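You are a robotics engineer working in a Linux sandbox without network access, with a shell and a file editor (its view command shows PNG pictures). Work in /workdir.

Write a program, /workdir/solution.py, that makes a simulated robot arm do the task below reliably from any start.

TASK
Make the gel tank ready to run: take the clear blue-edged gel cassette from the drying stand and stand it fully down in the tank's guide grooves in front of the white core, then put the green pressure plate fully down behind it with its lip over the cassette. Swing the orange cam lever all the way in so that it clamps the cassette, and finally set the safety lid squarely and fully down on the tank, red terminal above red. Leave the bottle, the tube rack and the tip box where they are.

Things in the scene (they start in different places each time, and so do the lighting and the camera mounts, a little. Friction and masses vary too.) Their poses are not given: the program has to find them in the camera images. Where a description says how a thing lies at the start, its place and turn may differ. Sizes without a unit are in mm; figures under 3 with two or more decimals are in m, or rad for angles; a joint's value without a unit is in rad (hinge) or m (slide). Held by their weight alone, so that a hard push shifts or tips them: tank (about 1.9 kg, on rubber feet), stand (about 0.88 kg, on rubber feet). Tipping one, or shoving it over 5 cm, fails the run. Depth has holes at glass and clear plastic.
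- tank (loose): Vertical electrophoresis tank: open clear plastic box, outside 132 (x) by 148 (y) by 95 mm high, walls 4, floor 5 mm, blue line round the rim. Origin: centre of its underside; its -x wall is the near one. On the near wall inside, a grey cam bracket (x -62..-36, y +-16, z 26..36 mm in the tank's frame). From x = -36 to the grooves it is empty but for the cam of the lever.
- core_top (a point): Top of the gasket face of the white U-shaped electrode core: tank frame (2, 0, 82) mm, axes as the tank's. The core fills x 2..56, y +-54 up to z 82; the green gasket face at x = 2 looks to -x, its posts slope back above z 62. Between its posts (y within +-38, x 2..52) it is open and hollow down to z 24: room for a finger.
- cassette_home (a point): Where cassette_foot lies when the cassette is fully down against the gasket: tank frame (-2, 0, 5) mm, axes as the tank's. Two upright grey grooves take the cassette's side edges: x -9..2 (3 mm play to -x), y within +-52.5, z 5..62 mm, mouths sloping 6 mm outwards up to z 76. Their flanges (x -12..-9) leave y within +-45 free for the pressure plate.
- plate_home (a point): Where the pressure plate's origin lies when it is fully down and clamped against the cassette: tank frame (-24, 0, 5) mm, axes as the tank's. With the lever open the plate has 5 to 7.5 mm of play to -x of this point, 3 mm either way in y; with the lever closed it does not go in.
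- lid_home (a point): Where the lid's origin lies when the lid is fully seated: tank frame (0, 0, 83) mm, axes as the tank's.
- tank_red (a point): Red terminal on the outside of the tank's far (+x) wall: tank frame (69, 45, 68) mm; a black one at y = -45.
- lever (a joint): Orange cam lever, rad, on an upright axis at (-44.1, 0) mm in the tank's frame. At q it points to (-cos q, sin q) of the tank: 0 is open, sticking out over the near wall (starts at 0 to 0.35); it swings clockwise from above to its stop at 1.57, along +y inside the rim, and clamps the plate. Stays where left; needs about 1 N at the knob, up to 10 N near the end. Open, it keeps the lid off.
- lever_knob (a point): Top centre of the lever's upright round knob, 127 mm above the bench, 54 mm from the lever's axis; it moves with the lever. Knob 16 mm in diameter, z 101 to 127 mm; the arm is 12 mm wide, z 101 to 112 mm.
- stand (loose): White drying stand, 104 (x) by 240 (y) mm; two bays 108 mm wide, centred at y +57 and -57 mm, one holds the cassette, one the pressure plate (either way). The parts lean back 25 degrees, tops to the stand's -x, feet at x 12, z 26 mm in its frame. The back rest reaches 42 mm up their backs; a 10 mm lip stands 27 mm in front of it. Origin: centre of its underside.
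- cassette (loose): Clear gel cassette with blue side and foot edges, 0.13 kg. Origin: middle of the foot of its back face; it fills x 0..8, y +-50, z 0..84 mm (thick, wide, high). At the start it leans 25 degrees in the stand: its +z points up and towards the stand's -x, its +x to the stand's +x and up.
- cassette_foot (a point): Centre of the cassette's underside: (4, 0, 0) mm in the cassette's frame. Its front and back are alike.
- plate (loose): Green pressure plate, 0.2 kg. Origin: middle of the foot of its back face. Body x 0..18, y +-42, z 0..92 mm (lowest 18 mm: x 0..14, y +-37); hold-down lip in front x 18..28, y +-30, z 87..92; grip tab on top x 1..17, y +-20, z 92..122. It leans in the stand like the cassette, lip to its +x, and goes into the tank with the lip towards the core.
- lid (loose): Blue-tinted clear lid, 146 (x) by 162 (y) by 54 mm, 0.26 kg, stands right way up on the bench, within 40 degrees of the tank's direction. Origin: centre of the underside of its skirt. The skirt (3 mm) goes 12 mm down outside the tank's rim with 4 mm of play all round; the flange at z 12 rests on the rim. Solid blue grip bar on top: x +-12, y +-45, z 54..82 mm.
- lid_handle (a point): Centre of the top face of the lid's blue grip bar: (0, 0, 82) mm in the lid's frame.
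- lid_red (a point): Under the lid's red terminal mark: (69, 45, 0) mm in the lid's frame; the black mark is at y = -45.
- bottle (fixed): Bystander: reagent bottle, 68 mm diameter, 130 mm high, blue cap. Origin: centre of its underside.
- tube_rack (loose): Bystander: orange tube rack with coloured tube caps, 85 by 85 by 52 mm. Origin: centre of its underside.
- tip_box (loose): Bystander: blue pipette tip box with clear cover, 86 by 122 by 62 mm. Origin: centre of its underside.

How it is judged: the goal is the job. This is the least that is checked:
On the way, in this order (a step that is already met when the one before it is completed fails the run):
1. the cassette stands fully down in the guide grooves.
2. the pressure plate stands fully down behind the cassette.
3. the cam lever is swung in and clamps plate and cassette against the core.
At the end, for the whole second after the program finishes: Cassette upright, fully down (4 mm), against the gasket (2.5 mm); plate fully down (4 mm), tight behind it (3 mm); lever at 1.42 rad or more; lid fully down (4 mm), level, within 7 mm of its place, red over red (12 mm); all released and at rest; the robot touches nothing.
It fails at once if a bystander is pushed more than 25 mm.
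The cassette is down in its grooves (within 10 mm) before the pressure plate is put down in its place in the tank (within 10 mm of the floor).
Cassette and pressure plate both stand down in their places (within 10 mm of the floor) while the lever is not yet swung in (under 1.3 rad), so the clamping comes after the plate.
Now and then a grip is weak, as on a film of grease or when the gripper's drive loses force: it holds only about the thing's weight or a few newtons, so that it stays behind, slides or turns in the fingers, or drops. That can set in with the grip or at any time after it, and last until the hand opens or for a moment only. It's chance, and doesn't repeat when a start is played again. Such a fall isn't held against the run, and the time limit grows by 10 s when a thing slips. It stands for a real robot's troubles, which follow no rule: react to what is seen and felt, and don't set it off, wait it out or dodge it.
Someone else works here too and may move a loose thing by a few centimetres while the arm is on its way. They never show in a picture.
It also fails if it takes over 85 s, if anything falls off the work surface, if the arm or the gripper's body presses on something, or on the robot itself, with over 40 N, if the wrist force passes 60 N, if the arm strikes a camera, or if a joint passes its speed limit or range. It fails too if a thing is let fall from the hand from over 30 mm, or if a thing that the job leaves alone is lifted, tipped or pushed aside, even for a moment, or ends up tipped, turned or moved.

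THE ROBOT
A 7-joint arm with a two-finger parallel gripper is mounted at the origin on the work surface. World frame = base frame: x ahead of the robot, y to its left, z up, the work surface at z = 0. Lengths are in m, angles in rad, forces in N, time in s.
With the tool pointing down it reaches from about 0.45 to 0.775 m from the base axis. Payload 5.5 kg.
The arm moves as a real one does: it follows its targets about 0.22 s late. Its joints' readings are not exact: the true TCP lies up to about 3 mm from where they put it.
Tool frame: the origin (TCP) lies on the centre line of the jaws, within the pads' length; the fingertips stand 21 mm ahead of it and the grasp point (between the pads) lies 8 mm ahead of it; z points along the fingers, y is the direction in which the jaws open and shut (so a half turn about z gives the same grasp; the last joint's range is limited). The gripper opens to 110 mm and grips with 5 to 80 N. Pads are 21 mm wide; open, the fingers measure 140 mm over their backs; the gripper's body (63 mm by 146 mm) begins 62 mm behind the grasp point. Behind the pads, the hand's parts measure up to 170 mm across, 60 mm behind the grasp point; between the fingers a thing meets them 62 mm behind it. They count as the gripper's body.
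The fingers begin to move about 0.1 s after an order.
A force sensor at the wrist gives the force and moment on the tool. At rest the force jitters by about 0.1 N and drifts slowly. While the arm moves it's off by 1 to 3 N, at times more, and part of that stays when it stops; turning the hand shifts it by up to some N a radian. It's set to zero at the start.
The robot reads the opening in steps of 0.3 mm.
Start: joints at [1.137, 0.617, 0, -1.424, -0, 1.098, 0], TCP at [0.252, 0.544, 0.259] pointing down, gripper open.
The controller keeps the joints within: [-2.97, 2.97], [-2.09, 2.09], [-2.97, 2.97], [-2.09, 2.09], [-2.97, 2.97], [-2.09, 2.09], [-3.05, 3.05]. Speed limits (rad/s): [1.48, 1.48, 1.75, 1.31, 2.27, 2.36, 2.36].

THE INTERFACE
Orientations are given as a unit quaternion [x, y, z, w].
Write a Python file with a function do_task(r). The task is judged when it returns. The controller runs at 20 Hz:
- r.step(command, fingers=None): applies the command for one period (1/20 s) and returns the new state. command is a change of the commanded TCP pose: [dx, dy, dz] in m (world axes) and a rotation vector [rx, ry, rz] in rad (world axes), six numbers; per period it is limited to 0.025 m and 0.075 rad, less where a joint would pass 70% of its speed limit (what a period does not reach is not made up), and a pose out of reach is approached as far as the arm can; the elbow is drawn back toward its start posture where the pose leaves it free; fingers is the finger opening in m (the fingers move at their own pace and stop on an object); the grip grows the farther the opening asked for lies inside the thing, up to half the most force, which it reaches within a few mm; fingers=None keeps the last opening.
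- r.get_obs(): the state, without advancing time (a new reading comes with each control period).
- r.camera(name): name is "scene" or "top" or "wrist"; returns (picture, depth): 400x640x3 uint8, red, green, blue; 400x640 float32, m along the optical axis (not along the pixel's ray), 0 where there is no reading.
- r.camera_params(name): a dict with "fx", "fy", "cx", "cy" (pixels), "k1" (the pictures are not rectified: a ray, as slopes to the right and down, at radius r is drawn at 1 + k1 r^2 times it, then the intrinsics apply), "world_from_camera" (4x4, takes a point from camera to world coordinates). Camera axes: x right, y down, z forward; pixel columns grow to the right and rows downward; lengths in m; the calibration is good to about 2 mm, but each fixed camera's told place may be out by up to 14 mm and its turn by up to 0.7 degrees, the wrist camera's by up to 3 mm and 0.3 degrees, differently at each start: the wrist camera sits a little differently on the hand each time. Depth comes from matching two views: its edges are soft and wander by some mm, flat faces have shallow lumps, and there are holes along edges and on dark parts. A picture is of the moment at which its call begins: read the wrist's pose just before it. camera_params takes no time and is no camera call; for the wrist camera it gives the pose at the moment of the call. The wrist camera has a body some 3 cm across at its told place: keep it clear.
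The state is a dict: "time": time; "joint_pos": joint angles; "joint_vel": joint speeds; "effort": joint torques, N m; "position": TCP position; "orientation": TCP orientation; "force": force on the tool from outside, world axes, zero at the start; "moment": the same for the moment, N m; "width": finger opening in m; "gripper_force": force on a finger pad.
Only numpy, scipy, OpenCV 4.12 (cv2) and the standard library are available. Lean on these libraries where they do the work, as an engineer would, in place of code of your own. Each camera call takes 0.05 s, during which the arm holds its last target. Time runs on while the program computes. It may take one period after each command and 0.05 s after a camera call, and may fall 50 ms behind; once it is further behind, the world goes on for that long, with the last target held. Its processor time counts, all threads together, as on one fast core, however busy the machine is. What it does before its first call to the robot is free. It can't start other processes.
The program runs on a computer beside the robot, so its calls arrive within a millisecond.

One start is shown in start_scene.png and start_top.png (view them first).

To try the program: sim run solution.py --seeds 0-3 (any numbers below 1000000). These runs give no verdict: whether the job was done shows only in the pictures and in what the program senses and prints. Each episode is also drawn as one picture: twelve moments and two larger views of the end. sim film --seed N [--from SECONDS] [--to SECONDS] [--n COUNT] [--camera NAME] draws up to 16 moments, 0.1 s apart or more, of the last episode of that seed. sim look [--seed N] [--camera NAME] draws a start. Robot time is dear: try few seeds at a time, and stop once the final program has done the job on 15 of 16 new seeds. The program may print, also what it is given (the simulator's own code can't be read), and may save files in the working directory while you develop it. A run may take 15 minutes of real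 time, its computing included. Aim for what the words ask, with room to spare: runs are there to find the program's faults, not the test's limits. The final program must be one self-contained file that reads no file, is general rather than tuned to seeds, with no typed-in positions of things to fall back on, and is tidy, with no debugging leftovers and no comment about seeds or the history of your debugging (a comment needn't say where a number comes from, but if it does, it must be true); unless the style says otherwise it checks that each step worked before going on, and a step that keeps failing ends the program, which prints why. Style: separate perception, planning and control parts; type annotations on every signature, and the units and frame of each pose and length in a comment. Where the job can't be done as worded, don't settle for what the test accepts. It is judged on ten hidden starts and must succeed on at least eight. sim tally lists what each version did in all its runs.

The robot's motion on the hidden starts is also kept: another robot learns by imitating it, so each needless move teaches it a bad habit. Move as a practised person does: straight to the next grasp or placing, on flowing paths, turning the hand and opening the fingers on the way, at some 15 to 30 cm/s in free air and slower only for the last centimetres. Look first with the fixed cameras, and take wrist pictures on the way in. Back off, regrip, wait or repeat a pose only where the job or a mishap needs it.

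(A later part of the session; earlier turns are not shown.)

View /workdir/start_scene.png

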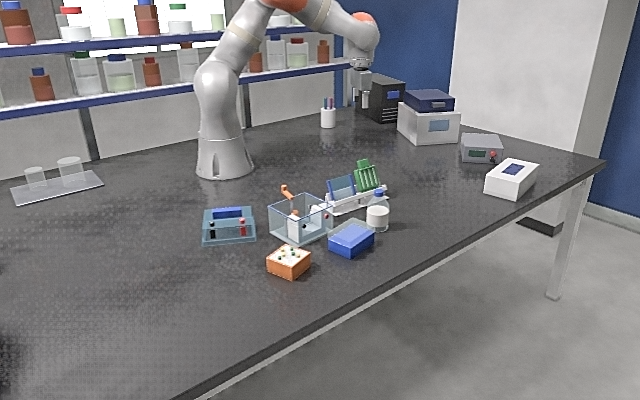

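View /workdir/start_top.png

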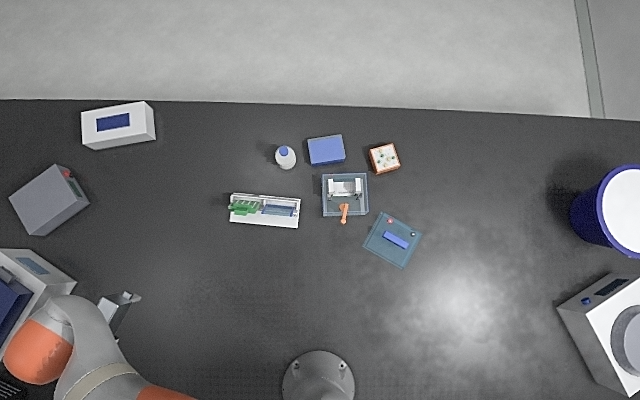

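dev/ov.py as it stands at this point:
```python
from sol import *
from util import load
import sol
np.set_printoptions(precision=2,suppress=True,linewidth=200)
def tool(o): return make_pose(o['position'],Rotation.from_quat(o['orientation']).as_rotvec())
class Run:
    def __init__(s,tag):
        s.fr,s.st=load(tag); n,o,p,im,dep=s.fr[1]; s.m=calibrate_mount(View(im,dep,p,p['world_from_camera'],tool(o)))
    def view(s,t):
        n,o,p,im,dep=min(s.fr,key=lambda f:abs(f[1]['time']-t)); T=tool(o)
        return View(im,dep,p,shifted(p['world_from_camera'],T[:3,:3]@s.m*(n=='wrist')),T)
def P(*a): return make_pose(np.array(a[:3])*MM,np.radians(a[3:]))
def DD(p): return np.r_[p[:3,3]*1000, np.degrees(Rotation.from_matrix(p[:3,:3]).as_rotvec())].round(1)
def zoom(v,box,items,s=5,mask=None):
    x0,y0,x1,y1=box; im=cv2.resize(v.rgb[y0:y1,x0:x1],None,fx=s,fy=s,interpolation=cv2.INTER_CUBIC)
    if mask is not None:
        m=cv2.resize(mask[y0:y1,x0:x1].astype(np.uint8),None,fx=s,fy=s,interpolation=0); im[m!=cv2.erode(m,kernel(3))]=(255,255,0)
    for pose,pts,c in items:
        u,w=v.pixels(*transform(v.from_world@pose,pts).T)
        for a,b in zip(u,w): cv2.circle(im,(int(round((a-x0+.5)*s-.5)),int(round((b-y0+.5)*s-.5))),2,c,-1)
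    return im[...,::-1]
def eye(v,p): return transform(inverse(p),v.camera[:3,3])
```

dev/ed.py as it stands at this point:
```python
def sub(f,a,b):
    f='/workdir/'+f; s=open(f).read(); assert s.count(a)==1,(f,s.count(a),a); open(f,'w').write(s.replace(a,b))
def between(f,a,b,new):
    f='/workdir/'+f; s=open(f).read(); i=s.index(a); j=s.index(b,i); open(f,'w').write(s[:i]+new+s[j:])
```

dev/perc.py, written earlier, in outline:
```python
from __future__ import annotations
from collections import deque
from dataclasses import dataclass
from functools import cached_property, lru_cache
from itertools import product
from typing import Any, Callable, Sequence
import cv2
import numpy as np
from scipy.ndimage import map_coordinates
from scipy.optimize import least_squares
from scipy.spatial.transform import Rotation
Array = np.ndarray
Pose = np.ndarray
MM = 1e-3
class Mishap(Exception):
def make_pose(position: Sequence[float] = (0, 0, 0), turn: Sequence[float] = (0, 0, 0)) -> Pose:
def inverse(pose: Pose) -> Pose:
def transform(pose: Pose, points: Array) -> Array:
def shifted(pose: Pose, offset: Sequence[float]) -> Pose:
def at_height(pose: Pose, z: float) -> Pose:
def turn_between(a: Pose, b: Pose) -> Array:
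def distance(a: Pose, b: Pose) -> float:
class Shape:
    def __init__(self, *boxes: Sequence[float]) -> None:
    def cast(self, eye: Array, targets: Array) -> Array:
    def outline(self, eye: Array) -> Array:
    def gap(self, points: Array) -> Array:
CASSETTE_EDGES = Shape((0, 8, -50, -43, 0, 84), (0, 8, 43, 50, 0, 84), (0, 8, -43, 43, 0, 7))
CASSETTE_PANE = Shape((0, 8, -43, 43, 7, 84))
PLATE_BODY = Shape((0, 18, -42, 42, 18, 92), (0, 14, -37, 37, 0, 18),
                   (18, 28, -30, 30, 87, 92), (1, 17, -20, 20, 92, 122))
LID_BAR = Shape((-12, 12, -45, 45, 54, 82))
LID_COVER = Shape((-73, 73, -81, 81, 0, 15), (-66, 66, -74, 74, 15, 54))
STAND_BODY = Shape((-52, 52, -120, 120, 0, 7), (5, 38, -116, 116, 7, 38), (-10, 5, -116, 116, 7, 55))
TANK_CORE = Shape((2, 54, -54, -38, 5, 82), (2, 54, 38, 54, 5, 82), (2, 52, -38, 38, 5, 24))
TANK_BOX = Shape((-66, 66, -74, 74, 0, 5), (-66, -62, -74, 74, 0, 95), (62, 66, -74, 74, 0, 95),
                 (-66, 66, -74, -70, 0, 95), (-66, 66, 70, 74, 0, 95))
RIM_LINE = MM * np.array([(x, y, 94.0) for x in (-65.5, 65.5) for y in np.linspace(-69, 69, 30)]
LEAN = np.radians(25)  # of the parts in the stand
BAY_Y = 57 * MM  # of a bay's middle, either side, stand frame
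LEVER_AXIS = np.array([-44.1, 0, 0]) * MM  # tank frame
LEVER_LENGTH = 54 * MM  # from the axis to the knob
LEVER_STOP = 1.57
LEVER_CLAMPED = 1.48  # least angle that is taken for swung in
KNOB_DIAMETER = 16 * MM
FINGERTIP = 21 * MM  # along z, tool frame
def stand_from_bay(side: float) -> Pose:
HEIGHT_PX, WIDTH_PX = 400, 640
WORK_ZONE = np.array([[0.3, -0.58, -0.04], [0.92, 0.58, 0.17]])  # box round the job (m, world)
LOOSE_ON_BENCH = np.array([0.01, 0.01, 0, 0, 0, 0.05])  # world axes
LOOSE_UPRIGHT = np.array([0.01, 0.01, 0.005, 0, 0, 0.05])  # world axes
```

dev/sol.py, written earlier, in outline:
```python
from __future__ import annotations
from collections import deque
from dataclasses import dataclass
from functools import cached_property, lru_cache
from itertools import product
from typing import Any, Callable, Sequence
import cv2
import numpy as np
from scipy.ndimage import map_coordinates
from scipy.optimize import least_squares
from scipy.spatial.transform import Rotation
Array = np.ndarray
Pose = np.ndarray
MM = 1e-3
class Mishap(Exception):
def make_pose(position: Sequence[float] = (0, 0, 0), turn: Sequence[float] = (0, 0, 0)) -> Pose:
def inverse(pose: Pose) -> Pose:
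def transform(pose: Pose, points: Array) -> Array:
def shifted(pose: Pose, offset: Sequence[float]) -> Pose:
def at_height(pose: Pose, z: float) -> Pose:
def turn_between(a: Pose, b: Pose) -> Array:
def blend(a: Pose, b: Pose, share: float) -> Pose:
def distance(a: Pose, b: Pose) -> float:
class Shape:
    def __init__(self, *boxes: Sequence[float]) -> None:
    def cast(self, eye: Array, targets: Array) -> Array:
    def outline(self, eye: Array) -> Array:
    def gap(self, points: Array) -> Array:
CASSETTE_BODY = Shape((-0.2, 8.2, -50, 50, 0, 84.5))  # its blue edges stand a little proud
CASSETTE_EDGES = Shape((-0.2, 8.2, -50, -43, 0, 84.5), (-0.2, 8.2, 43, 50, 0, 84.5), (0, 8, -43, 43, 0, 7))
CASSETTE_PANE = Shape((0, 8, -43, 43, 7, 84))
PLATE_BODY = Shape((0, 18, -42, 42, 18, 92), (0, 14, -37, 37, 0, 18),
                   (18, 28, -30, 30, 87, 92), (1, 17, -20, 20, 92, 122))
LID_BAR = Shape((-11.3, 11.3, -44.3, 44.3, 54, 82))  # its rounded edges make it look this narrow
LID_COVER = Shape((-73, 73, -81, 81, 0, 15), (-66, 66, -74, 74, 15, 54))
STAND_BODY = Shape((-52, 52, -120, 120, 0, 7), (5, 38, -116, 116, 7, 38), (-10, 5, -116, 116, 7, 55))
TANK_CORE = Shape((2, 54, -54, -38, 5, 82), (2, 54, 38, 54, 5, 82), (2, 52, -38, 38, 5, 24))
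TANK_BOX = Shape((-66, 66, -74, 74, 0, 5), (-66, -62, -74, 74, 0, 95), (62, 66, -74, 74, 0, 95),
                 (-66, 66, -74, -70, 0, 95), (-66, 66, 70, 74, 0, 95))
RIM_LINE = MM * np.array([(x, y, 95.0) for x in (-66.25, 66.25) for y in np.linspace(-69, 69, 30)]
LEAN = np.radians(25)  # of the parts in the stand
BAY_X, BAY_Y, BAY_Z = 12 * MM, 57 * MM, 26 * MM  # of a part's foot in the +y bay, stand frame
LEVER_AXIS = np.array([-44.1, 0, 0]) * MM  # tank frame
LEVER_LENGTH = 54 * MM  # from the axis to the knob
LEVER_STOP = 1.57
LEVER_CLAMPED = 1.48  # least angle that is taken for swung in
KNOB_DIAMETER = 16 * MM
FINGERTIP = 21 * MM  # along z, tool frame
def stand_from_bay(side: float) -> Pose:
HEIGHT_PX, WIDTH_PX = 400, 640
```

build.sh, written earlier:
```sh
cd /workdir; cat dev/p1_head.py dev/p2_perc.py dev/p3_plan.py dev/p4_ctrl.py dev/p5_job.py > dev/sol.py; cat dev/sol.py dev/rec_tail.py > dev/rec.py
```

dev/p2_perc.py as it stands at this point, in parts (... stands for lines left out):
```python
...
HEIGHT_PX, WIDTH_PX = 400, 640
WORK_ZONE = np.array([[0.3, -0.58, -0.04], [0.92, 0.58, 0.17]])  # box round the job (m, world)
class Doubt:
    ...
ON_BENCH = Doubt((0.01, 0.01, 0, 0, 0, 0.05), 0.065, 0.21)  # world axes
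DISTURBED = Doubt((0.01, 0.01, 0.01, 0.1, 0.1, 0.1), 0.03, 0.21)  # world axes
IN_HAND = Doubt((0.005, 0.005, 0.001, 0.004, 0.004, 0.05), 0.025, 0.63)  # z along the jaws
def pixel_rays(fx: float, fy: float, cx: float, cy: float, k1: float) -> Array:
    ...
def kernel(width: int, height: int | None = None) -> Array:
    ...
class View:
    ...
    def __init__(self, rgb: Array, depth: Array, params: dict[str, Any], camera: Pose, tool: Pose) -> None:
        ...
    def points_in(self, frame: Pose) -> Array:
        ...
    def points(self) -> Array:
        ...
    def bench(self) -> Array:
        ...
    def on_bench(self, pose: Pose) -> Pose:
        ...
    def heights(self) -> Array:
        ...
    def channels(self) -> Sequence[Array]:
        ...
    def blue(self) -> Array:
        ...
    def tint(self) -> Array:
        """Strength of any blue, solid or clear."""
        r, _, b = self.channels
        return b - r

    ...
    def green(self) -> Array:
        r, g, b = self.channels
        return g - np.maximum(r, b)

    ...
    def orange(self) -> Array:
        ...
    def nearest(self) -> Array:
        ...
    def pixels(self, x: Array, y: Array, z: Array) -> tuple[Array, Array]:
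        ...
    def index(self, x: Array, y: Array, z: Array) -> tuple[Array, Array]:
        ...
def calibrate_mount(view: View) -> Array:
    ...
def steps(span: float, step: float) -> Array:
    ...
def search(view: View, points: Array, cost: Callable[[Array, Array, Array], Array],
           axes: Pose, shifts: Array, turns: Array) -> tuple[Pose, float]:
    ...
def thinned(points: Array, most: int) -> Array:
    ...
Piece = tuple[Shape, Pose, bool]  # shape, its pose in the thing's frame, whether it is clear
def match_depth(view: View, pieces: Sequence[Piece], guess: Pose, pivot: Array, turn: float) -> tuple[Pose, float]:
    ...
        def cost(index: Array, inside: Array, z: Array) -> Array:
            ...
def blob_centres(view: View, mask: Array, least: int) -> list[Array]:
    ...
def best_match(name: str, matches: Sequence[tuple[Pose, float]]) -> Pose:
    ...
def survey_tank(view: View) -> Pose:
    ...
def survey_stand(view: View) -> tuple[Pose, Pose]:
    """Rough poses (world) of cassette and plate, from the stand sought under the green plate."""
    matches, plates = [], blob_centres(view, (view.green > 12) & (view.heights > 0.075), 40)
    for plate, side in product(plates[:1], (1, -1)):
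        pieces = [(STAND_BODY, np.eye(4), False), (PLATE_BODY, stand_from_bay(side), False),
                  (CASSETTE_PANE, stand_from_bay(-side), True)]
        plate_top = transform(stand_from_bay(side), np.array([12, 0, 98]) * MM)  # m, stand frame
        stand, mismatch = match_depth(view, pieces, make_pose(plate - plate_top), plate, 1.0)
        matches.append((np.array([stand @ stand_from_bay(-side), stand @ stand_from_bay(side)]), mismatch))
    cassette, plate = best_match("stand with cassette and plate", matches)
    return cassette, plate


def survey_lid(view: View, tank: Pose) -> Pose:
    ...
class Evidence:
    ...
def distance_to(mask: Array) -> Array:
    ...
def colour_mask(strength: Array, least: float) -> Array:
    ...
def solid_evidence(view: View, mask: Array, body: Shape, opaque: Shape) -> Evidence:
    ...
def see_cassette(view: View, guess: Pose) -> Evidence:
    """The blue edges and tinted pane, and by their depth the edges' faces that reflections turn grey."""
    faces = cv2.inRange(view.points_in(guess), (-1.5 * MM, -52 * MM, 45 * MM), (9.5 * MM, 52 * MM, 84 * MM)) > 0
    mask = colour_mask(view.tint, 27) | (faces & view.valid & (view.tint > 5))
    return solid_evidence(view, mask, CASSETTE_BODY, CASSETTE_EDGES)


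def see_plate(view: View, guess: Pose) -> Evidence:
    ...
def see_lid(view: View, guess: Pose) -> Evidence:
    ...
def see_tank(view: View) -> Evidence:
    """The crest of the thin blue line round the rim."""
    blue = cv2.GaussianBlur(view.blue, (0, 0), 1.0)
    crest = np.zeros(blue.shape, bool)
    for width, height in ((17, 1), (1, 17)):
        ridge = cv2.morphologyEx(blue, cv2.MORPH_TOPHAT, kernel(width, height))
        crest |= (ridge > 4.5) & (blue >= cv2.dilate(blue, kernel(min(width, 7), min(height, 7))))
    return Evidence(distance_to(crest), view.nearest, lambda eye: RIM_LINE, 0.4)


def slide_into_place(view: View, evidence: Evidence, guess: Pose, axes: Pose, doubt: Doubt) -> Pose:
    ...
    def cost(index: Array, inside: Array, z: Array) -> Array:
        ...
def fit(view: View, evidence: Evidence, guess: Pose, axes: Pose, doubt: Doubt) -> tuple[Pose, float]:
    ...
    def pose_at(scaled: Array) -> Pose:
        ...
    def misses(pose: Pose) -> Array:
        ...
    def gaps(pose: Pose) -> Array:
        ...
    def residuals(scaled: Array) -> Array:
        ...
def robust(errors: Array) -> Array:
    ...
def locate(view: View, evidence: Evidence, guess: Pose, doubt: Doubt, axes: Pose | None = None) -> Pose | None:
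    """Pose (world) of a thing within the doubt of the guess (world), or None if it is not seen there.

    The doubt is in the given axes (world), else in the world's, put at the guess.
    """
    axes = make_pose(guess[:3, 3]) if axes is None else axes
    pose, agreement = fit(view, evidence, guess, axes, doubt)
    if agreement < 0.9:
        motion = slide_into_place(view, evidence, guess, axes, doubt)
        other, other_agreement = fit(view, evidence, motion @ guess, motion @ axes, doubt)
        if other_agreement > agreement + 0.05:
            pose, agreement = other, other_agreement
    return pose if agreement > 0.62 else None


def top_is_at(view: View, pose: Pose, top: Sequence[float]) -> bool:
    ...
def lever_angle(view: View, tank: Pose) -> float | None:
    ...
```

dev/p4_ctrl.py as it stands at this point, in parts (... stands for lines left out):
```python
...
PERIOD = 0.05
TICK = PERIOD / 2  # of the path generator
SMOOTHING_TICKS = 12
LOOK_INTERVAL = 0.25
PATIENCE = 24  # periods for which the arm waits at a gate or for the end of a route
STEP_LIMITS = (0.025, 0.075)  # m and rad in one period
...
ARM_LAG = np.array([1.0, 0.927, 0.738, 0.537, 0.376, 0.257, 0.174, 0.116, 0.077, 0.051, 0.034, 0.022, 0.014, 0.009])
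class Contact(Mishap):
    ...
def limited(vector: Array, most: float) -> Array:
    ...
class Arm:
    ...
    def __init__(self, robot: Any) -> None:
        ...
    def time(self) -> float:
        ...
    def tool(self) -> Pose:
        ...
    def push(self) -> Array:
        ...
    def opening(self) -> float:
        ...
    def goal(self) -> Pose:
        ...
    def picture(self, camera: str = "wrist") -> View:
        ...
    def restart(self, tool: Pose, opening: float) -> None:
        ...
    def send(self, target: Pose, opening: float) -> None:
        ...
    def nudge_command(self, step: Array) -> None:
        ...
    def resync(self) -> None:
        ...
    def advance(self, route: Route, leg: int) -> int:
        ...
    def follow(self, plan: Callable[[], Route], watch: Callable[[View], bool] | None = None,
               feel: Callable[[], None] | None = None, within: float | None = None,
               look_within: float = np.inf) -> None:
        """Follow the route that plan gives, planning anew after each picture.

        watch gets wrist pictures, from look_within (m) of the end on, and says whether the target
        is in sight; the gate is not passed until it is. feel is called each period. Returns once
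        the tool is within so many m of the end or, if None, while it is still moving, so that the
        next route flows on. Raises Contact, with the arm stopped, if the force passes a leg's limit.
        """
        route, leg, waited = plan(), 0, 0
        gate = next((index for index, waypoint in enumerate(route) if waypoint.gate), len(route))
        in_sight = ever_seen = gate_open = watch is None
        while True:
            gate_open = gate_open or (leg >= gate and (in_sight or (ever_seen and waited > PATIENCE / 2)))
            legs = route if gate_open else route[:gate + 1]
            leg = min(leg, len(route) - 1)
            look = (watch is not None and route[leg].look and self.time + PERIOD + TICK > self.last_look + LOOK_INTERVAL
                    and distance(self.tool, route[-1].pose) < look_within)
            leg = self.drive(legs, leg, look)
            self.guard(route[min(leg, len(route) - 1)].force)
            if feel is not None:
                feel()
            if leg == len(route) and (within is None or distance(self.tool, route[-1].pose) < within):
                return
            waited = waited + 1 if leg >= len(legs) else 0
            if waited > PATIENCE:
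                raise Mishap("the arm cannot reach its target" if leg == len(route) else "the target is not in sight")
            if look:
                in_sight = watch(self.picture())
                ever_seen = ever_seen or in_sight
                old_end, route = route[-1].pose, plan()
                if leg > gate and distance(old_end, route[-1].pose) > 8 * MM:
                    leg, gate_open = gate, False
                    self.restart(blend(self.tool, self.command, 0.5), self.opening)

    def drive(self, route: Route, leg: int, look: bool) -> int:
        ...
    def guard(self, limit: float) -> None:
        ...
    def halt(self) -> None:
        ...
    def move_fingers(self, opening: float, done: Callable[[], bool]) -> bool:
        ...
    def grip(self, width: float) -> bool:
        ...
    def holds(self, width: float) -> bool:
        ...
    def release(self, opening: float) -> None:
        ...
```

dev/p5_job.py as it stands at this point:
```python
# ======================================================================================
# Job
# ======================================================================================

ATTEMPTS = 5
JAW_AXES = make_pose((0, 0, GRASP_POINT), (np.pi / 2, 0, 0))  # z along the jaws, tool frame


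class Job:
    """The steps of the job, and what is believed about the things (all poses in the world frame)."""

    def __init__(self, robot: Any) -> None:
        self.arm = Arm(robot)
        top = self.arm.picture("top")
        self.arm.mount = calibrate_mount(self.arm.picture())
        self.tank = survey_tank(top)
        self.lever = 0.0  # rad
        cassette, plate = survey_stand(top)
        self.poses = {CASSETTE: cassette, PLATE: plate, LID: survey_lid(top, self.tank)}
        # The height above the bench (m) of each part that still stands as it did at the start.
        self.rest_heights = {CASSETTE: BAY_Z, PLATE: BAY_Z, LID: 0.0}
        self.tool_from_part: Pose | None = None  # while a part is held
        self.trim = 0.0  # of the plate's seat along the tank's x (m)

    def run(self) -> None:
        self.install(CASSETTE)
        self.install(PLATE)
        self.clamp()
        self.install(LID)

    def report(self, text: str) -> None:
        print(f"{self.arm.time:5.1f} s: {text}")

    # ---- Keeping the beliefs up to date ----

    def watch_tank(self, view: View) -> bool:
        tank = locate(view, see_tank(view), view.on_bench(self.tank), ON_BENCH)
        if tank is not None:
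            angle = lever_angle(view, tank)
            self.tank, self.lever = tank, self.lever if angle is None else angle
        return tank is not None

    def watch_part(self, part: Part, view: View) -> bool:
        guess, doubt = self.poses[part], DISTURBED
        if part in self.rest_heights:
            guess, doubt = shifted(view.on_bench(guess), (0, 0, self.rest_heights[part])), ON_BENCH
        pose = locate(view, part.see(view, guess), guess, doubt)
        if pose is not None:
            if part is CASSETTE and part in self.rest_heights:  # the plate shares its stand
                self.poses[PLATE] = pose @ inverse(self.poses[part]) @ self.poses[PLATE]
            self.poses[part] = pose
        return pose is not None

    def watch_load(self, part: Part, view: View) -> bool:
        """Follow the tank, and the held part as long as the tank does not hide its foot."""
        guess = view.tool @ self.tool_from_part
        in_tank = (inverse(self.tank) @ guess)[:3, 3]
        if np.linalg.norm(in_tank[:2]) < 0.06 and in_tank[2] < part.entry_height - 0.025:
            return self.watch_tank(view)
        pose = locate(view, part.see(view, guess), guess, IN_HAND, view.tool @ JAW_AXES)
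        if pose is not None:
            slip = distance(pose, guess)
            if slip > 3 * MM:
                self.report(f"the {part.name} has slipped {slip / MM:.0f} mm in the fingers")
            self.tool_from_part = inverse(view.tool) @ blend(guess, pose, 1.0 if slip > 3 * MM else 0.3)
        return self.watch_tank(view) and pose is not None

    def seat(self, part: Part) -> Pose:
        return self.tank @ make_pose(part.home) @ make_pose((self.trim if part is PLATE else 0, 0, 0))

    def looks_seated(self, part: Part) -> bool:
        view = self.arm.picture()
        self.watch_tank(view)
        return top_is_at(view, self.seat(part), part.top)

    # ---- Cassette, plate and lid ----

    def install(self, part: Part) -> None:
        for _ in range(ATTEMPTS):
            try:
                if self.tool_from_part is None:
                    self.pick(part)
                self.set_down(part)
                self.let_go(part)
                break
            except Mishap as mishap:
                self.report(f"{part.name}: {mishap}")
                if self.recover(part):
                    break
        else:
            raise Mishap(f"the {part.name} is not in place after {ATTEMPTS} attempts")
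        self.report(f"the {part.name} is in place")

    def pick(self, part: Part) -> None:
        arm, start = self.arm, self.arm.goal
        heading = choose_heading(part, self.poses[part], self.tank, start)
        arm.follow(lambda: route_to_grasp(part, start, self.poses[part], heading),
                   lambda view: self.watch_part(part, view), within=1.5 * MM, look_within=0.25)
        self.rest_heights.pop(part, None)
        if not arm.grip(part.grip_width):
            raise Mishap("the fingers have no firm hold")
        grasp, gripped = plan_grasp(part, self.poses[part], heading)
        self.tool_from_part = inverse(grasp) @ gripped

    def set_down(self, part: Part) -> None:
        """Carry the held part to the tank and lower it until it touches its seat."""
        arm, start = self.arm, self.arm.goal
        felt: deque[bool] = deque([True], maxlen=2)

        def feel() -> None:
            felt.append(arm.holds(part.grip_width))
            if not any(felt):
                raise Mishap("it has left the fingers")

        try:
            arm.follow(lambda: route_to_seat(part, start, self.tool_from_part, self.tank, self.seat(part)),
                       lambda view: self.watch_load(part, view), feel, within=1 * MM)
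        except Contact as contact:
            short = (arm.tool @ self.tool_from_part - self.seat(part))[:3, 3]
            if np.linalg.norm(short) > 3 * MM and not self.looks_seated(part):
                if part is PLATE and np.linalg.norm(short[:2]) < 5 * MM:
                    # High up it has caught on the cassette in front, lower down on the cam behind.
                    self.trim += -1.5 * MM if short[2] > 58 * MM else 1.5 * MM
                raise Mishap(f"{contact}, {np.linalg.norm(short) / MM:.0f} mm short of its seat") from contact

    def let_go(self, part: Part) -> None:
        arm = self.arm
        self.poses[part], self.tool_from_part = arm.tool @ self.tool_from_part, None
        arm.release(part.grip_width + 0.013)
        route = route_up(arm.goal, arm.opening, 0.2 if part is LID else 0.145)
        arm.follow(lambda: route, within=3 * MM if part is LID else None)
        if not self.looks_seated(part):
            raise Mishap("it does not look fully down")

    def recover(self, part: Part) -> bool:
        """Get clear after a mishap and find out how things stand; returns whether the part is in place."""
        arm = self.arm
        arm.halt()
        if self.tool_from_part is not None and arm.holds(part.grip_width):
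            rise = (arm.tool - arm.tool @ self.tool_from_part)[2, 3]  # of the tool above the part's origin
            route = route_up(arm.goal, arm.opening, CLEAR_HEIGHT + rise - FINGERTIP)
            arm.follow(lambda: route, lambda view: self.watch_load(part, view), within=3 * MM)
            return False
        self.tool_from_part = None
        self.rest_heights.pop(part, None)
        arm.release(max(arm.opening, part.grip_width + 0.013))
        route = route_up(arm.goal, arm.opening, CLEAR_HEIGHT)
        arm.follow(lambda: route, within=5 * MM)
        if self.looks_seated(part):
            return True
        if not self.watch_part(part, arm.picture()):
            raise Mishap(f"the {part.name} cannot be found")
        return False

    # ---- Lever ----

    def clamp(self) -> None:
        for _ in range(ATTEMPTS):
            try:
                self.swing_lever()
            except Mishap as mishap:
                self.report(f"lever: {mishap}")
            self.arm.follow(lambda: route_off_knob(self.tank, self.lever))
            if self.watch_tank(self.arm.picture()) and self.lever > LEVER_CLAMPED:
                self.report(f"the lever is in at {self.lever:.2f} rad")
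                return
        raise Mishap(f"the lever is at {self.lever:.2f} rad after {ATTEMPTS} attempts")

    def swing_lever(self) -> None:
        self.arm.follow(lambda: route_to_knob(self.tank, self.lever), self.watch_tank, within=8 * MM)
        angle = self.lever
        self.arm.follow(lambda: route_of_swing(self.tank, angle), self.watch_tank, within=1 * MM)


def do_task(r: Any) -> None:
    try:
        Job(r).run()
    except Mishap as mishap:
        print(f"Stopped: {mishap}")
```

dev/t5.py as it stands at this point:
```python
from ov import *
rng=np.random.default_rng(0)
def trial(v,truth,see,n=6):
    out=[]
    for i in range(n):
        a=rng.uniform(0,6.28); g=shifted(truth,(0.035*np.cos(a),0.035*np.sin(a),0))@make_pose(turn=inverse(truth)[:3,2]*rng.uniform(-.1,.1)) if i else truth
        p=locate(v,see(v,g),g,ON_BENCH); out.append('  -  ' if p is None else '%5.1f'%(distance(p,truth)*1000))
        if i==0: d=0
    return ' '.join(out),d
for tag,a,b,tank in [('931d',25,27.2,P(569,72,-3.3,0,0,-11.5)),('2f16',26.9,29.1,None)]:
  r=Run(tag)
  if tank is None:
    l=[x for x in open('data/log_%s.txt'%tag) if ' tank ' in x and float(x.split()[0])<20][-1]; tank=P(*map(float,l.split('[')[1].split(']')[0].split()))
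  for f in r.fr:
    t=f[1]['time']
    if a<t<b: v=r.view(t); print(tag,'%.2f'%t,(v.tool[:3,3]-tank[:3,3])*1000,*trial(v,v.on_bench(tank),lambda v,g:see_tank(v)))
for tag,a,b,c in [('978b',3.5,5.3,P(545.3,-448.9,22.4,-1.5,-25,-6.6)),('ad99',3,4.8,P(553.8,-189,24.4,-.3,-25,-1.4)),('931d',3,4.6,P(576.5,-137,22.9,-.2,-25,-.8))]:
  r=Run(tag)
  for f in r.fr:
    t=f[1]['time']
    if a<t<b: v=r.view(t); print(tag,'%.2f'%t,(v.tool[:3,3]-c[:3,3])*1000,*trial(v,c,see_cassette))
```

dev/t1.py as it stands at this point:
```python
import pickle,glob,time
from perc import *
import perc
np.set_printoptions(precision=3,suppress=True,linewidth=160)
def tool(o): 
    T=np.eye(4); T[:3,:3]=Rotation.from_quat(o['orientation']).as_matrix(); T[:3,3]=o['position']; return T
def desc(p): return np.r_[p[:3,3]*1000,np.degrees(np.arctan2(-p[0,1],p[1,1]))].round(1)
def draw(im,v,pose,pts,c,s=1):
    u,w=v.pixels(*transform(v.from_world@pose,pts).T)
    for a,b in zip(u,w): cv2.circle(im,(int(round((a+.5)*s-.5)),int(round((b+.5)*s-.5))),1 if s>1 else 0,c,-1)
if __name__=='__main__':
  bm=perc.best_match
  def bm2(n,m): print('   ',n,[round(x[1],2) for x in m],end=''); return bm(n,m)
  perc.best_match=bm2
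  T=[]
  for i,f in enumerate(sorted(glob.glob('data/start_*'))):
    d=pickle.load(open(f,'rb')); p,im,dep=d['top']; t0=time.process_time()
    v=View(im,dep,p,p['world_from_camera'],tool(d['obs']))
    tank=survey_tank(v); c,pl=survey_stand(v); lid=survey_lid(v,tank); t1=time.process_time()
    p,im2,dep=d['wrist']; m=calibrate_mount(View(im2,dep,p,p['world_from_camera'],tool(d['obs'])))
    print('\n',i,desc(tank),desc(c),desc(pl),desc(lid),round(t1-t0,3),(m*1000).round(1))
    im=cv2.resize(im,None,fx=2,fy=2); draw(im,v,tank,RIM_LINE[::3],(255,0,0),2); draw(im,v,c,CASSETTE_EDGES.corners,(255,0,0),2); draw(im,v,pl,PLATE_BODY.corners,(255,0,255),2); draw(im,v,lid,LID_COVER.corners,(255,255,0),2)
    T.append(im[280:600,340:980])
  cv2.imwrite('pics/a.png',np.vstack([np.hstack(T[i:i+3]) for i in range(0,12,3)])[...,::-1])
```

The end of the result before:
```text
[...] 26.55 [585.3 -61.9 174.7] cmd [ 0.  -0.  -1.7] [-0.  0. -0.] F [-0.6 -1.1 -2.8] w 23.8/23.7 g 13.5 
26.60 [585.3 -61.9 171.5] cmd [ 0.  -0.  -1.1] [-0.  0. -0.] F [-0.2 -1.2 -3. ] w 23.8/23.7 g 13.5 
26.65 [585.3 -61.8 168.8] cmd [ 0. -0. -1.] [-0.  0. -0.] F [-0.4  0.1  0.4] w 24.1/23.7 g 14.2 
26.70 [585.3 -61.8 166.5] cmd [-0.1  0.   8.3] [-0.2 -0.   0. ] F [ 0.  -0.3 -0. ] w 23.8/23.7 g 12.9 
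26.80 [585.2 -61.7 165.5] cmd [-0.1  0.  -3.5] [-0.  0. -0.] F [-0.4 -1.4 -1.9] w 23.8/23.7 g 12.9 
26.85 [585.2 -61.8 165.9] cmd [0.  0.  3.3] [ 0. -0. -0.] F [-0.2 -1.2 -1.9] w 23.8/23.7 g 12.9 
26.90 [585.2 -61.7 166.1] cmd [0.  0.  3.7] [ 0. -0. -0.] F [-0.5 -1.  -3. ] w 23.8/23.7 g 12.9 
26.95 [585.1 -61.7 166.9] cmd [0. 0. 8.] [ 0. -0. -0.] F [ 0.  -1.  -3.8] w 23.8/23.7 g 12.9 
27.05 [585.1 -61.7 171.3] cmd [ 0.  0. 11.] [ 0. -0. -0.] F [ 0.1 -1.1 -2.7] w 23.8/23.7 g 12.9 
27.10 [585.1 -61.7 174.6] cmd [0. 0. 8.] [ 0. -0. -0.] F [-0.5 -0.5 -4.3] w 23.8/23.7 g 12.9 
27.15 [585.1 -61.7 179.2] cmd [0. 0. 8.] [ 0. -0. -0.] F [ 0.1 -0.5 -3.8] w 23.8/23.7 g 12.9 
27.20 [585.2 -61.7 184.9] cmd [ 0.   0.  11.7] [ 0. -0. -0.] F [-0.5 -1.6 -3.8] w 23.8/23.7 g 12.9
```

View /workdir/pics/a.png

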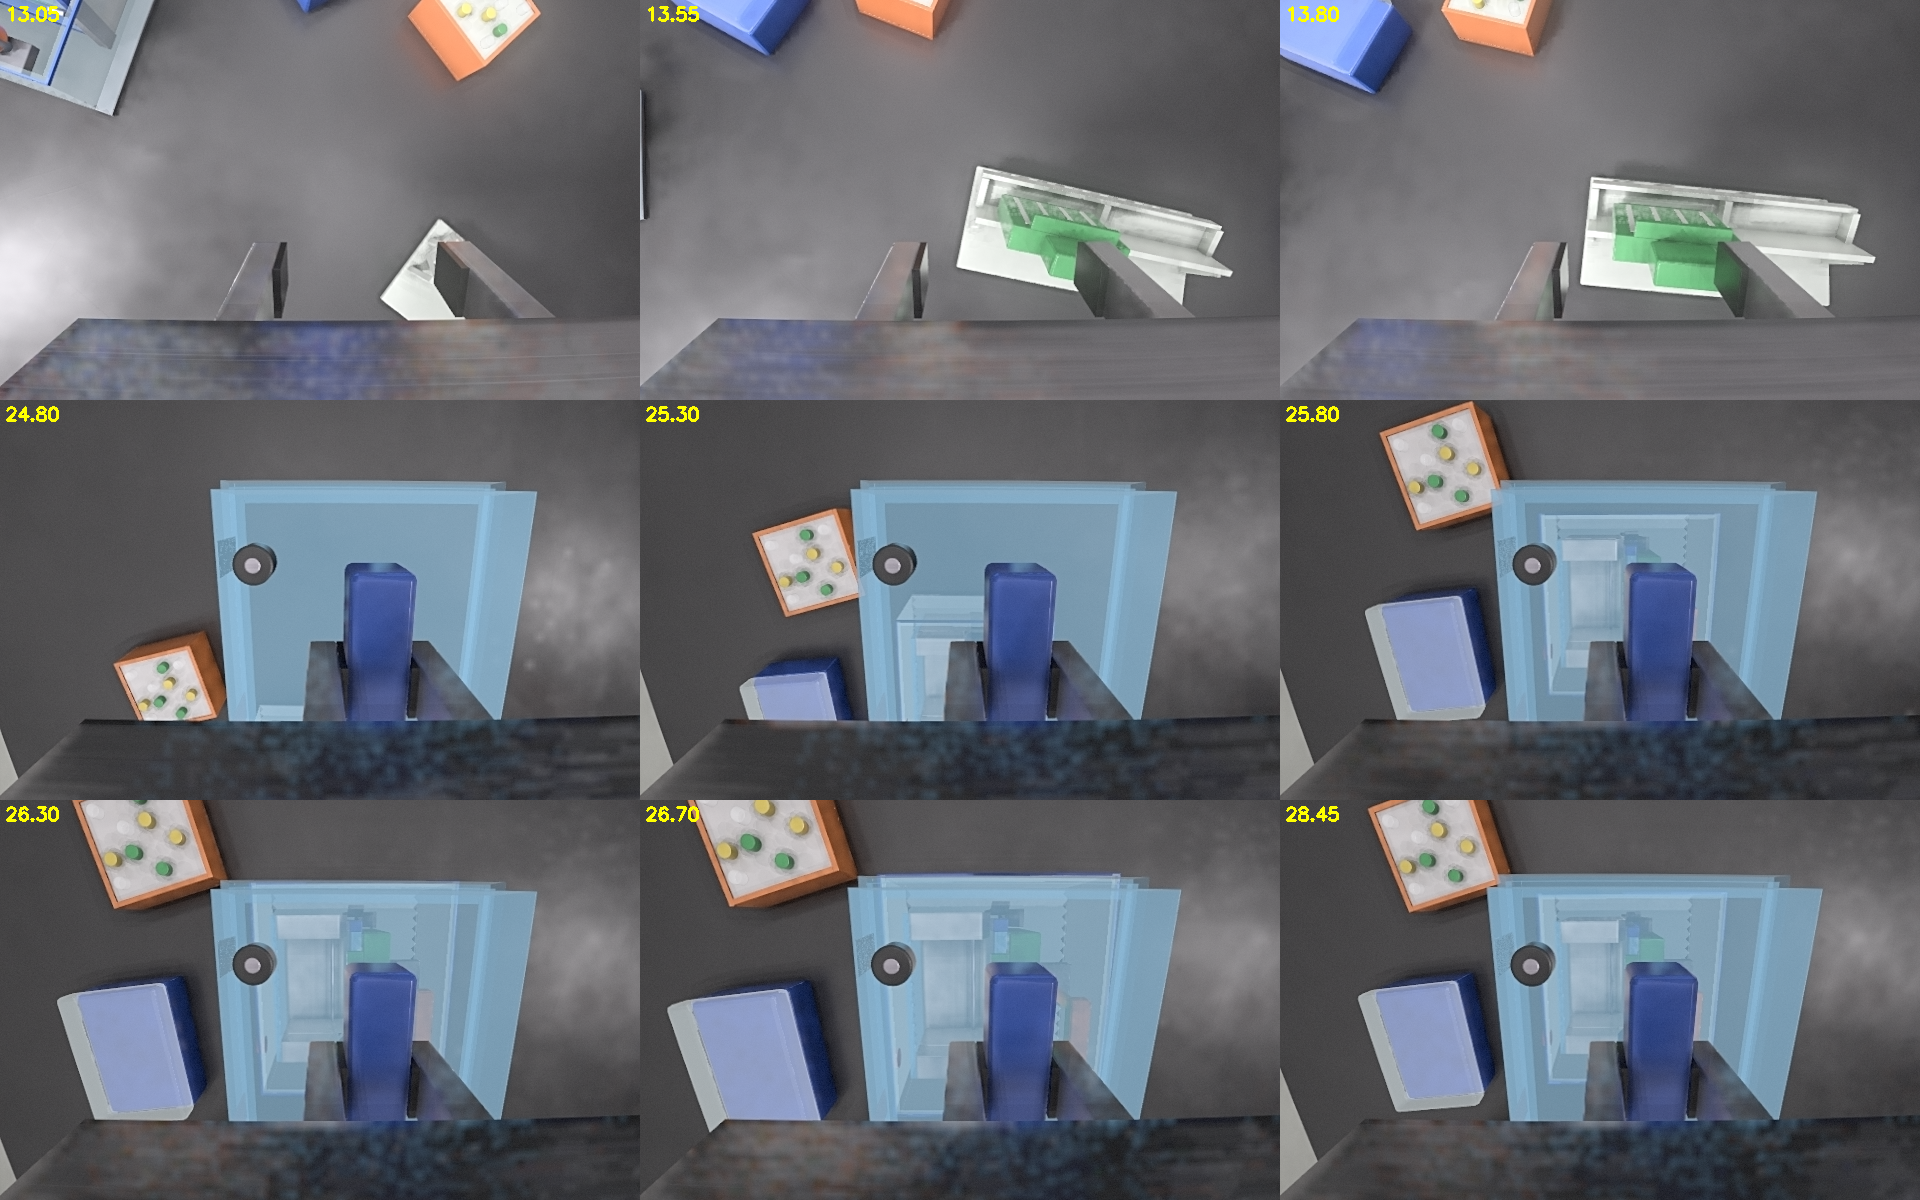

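```bash
cd /workdir; cat > dev/t7.py <<'E'
from ov import *
T=[]
f=lambda x:cv2.applyColorMap(np.clip(x,0,255).astype(np.uint8),cv2.COLORMAP_TURBO)[60:330,190:560]
for tag,ts in [('73fb',(25.55,25.8,26.05,28.45)),('2f16',(27.7,28.2))]:
  r=Run(tag)
  for t in ts:
    v=r.view(t); R,G,B=v.channels; row=[v.rgb[60:330,190:560,::-1]]
    for x,s in [(v.blue,25),(B,10),(v.blue+0.3*B,15)]:
        out=0
        for w,h in ((13,1),(1,13)):
            b=cv2.GaussianBlur(x,(0,0),sigmaX=1 if w>1 else 3,sigmaY=3 if w>1 else 1); out=np.maximum(out,cv2.morphologyEx(b,cv2.MORPH_TOPHAT,kernel(w,h)))
        row.append(f(out*s))
    T.append(np.hstack(row))
cv2.imwrite('pics/a.png',cv2.resize(np.vstack(T),None,fx=1.2,fy=1.2))
E
python3 dev/t7.py
```

View /workdir/pics/a.png

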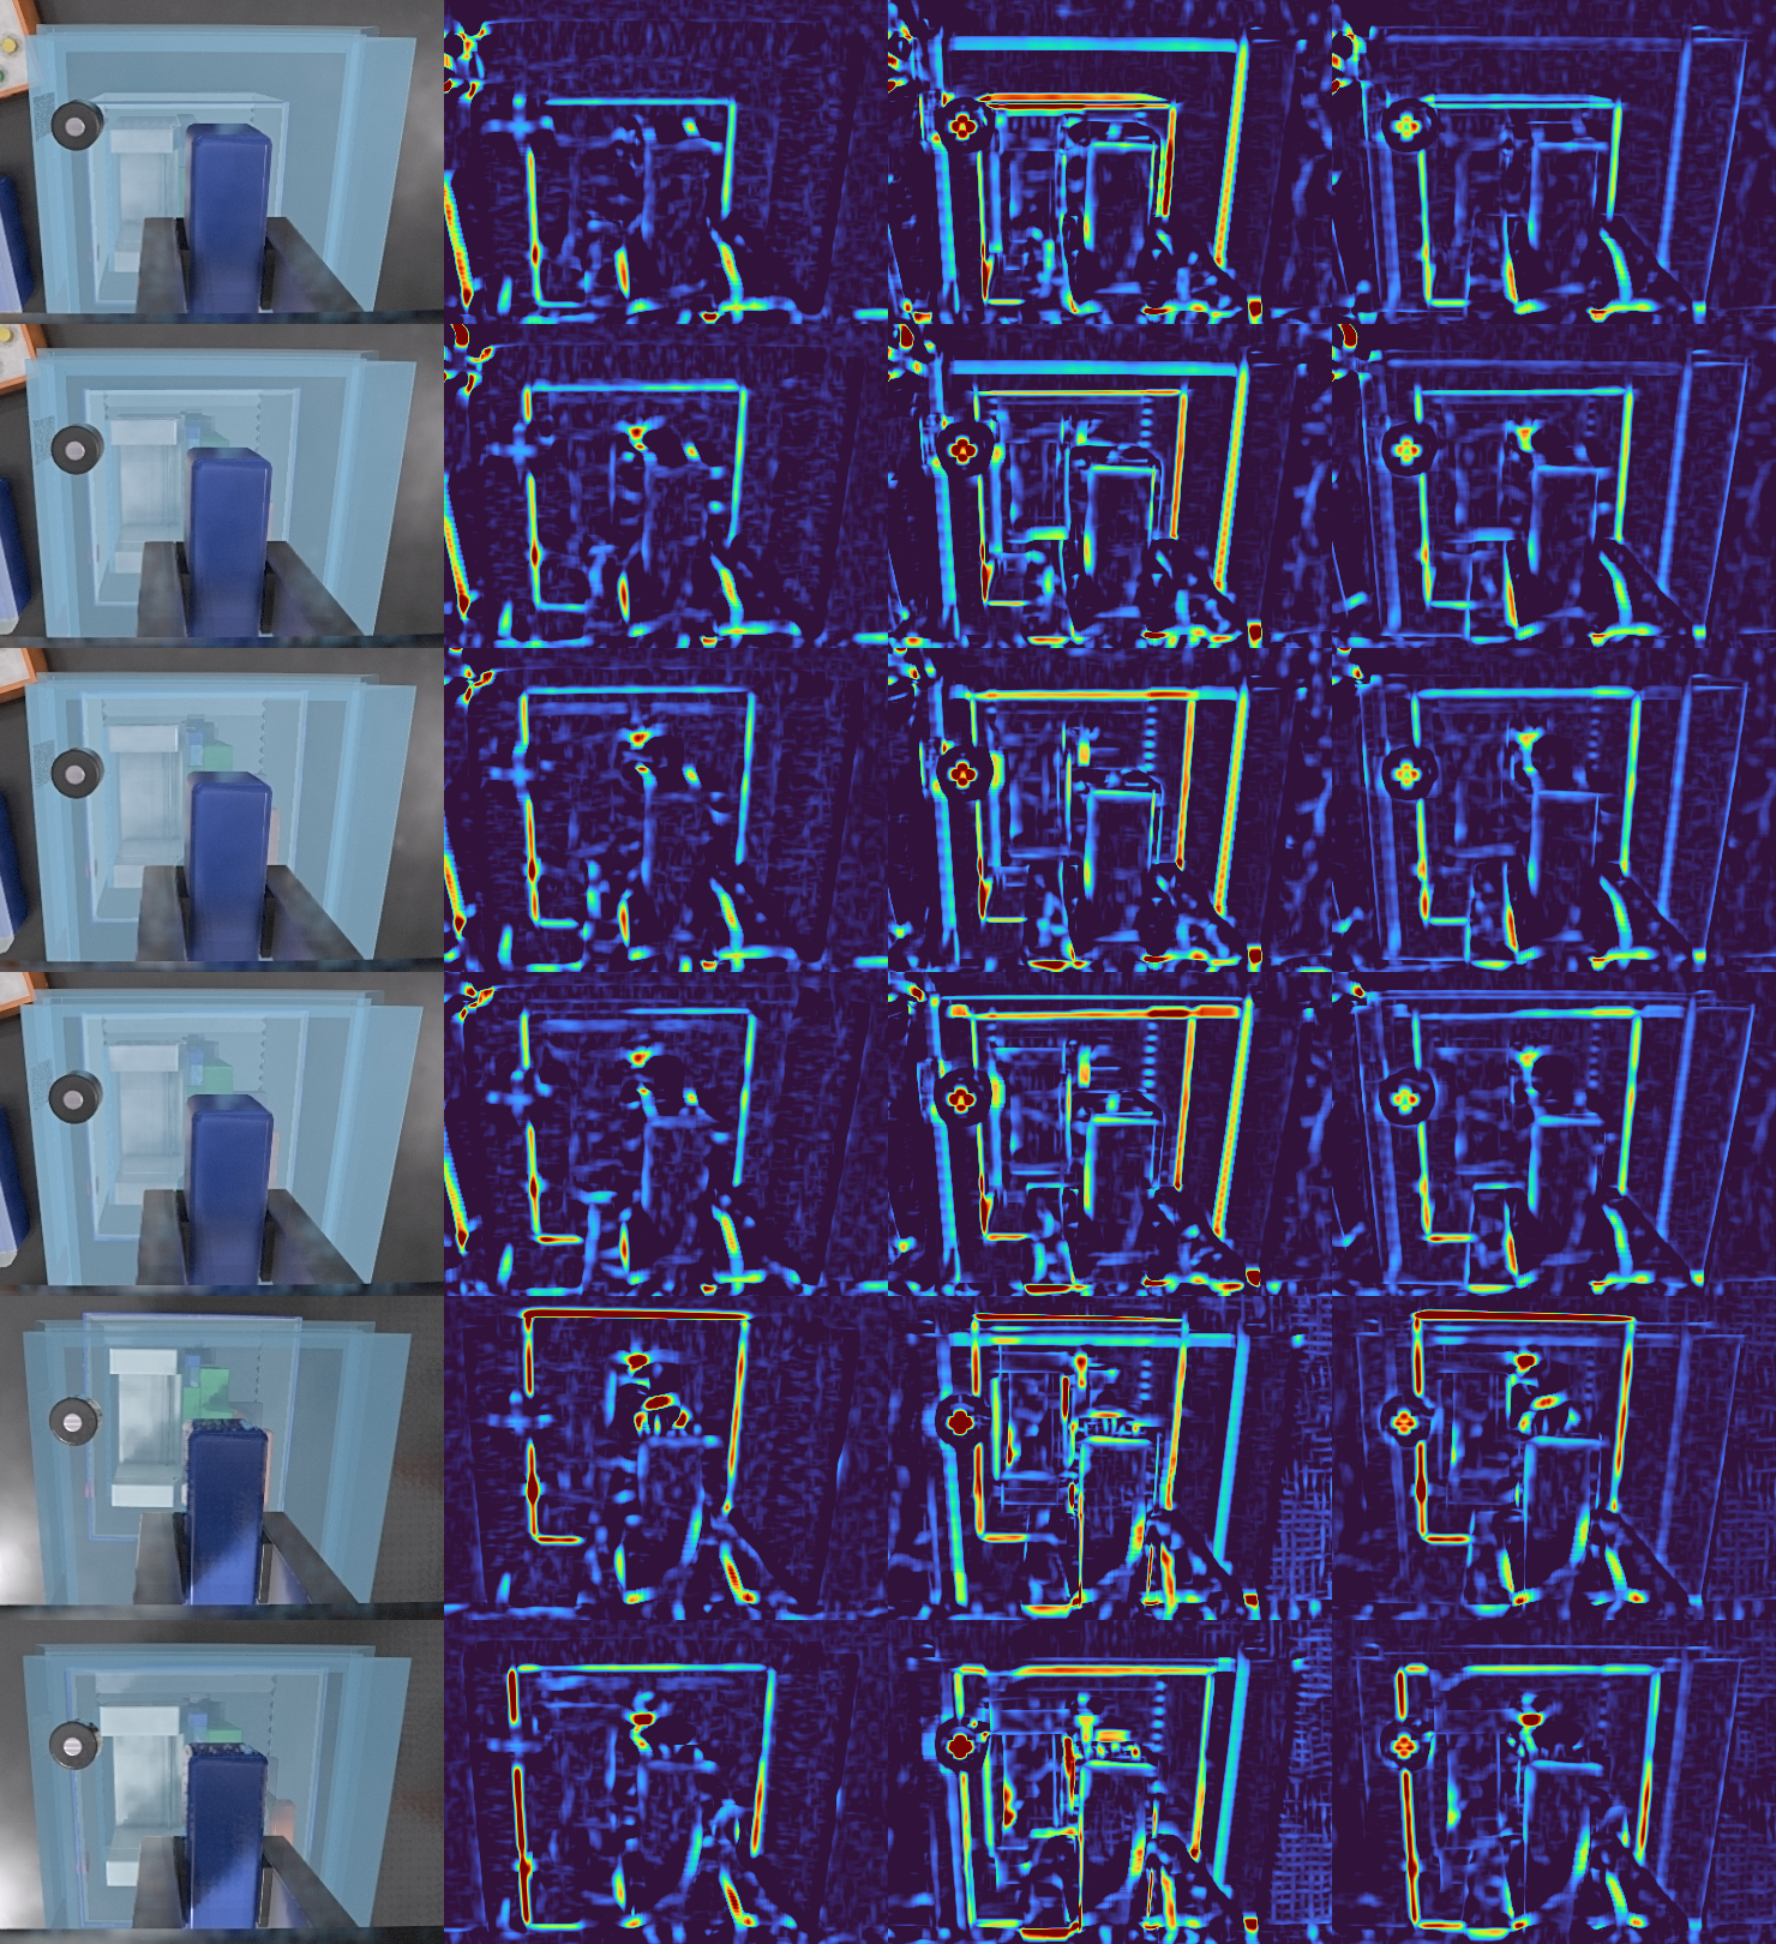

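```bash
cd /workdir/dev; python3 - <<'E'
from ed import *
P='dev/p2_perc.py'
between(P,"    blue = cv2.GaussianBlur(view.blue, (0, 0), 1.0)","    return Evidence(distance_to(crest)",'''    crest = np.zeros(view.depth.shape, bool)
    for across, along in ((1, 0), (0, 1)):
        blue = cv2.GaussianBlur(view.blue, (0, 0), sigmaX=1 + 2 * along, sigmaY=1 + 2 * across)
        ridge = cv2.morphologyEx(blue, cv2.MORPH_TOPHAT, kernel(1 + 16 * across, 1 + 16 * along))
        peaks = (ridge > 1.6) & (blue >= cv2.dilate(blue, kernel(1 + 6 * across, 1 + 6 * along)))
        _, labels, stats, _ = cv2.connectedComponentsWithStats(peaks.astype(np.uint8))
        crest |= peaks & (stats[:, cv2.CC_STAT_AREA] >= 18)[labels]
''')
sub(P,'"""The crest of the thin blue line round the rim."""','"""The crest of the thin blue line round the rim, smoothed along it to show through the lid."""')
sub(P,"        return b - r\n","        return b - 1.08 * r\n")
sub(P,"colour_mask(view.tint, 27) | (faces & view.valid & (view.tint > 5))","colour_mask(view.tint, 18) | (faces & view.valid & (view.tint > -8))")
sub(P,"        return g - np.maximum(r, b)","        return g - 1.12 * np.maximum(r, b)")
sub(P,"(view.green > 12)","(view.green > 6)")
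sub(P,'''        if other_agreement > agreement + 0.05:
            pose, agreement = other, other_agreement
    return pose if agreement > 0.62 else None''','''        if other_agreement > agreement + 0.08:
            pose, agreement = other, other_agreement
    return pose if agreement > (0.62 if distance(pose, guess) < 4 * MM else 0.8) else None''')
C='dev/p4_ctrl.py'
sub(C,"look_within: float = np.inf) -> None:","look_within: float = np.inf, must_see: bool = True) -> None:")
sub(C,"        is in sight; the gate is not passed until it is. feel","        is in sight; if not the arm waits at the gate, for a moment only unless must_see. feel")
sub(C,"in_sight = ever_seen = gate_open","in_sight = gate_open")
sub(C,"(ever_seen and waited > PATIENCE / 2)","(not must_see and waited > PATIENCE / 3)")
sub(C,"                ever_seen = ever_seen or in_sight\n","")
sub(C,"                if leg > gate and distance(old_end, route[-1].pose) > 8 * MM:","                if leg > gate and (distance(old_end, route[-1].pose) > 8 * MM\n                                   or (must_see and not in_sight and self.tool[2, 3] > route[gate].pose[2, 3])):")
J='dev/p5_job.py'
sub(J,"feel, within=1 * MM)","feel, within=1 * MM, must_see=False)")
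sub(J,"self.watch_tank, within=8 * MM)","self.watch_tank, within=8 * MM, must_see=False)")
sub(J,"if slip > 3 * MM:","if slip > 4 * MM:");sub(J,"if slip > 3 * MM else","if slip > 4 * MM else")
E
sh build.sh; cd ..; cat > dev/replay.py <<'E'
# replays the logged watch calls of recorded runs through the current perception
from ov import *
import sys,re,time,sol
_fit=sol.fit; ag=[]
def f2(*a):
    x=_fit(*a); ag.append(round(x[1],2)); return x
sol.fit=f2
def pose(s): return P(*map(float,s.split()))
rng=np.random.default_rng(1)
for tag in sys.argv[2:]:
    r=Run(tag); cur={}; rows={}
    for l in open('data/log_%s.txt'%tag):
        m=re.match(r'# (\S+) watch_(tank|part) (\w+) (\w+ )?\[([^\]]*)\]',l)
        if not m: continue
        t=float(m[1]); name=(m[4] or 'tank').strip(); v=r.view(t-0.05); g=cur.get(name,pose(m[5]))
        g=shifted(v.on_bench(g),(0,0,0.026*(name in('cassette','plate'))))
        see={'tank':lambda v,g:see_tank(v),'cassette':see_cassette,'plate':see_plate,'lid':see_lid}[name]
        ag.clear(); t0=time.process_time(); p=locate(v,see(v,g),g,ON_BENCH); dt=time.process_time()-t0; a=max(ag)
        s='.' if a==0 else '%d%s'%(a*100,'x' if p is None else '(%.0f)'%(distance(p,g)*1000) if distance(p,g)>0.0015 else '')
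        if p is not None:
            cur[name]=p
            if sys.argv[1]=='1':
                b=rng.uniform(0,6.28); h=shifted(p,(0.03*np.cos(b),0.03*np.sin(b),0)); q=locate(v,see(v,h),h,ON_BENCH)
                s+='-' if q is None else '!%.0f'%(distance(p,q)*1000) if distance(p,q)>0.003 else ''
        rows.setdefault(name,[]).append(s)
    for n in rows: print(tag,n,' '.join(rows[n]))
E
python3 dev/replay.py 1 978b ad99 11fe 73fb; python3 dev/t1.py >/dev/null 2>&1; sed -i 's/from perc import/from sol import/; s/^import perc/import sol as perc/' dev/t1.py; python3 dev/t1.py | grep -v '^ [0-9]' 
```

```text
978b cassette . . 100 100 98- 100 100 100
978b tank . . . . . . . . . . 100 100 95 100 98 100 100 100 .
978b plate . . 86(35)- 96 91 93
ad99 cassette . . 96(7)- 75x 71x 59x 67x 57x 64x
ad99 tank . . . . . . 98 99 97 100 100 100 95 97 . . . . . 100(3) 100 99 100 100 100!8 96!8 96!8 95!8 100 76- 97 99 99 95 85 79- 82 83 85 100 98 95 92!17 97 . . . . . 84(2)- 98 89 66x 76x 91
ad99 plate . . 90 70(3)- 75(2)- 79- 74- 86-
ad99 lid . 86!5 100(54) 100 92 100 100 96 97
11fe cassette 100(9) . 94(4) 100 100- 100 100
11fe tank . . . . . . . 88 100 100 100 100 100 100 . . . . . . 100 100 100 99 100 100 100 100 100 100 100 99 100 100 100 100 100 100 98 98 100 100 100 100!18 100 . . . . . . . 100 100 92 94
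11fe plate . 84- 88- 97 90- 92- 86 90
11fe lid . 100 100 100 100 100 100 95
73fb cassette 100 . 93(2) 96- 94 89 89- 88-
73fb tank . . . . . . . . . 100 98 98 100 100 100 100 . . . . 100(2) 100 99 100!7 100 97!8 96 100 100 100 89 97 100 100 100 100 100 97 83 97 100 97 100 100 . . . . . . . . 100 100 99 71- 81 83 67- 100 100 100 83 84 64- 68- 65(2)- 64- 64- 65- 85 72- 70- 78- 79- 78- 79- 77- 69- 65- 66- 76x 77- 78- 79- 79- 78- 71- 71- 72- 73- 79- 83 83 83 83 77- 71-
73fb plate . . 95(2) 87 90 95 94- 95 96 91
73fb lid . 100 100 100 100 100 100 100
    tank [0.17]    stand with cassette and plate [0.34, 0.15]    lid [0.1]
    tank [0.2]    stand with cassette and plate [0.18, 0.38]    lid [0.08]
    tank [0.16]    stand with cassette and plate [0.32, 0.16]    lid [0.09]
    tank [0.16]    stand with cassette and plate [0.34, 0.18]    lid [0.09]
    tank [0.18]    stand with cassette and plate [0.17, 0.32]    lid [0.08]
    tank [0.15]    stand with cassette and plate [0.35, 0.18]    lid [0.09]
    tank [0.15]    stand with cassette and plate [0.35, 0.14]    lid [0.09]
    tank [0.19]    stand with cassette and plate [0.17, 0.35]    lid [0.07]
    tank [0.22]    stand with cassette and plate [0.35, 0.15]    lid [0.08]
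    tank [0.2]    stand with cassette and plate [0.37, 0.16]    lid [0.1]
    tank [0.16]    stand with cassette and plate [0.33, 0.18]    lid [0.08]
    tank [0.2]    stand with cassette and plate [0.35, 0.2]    lid [0.08]
```

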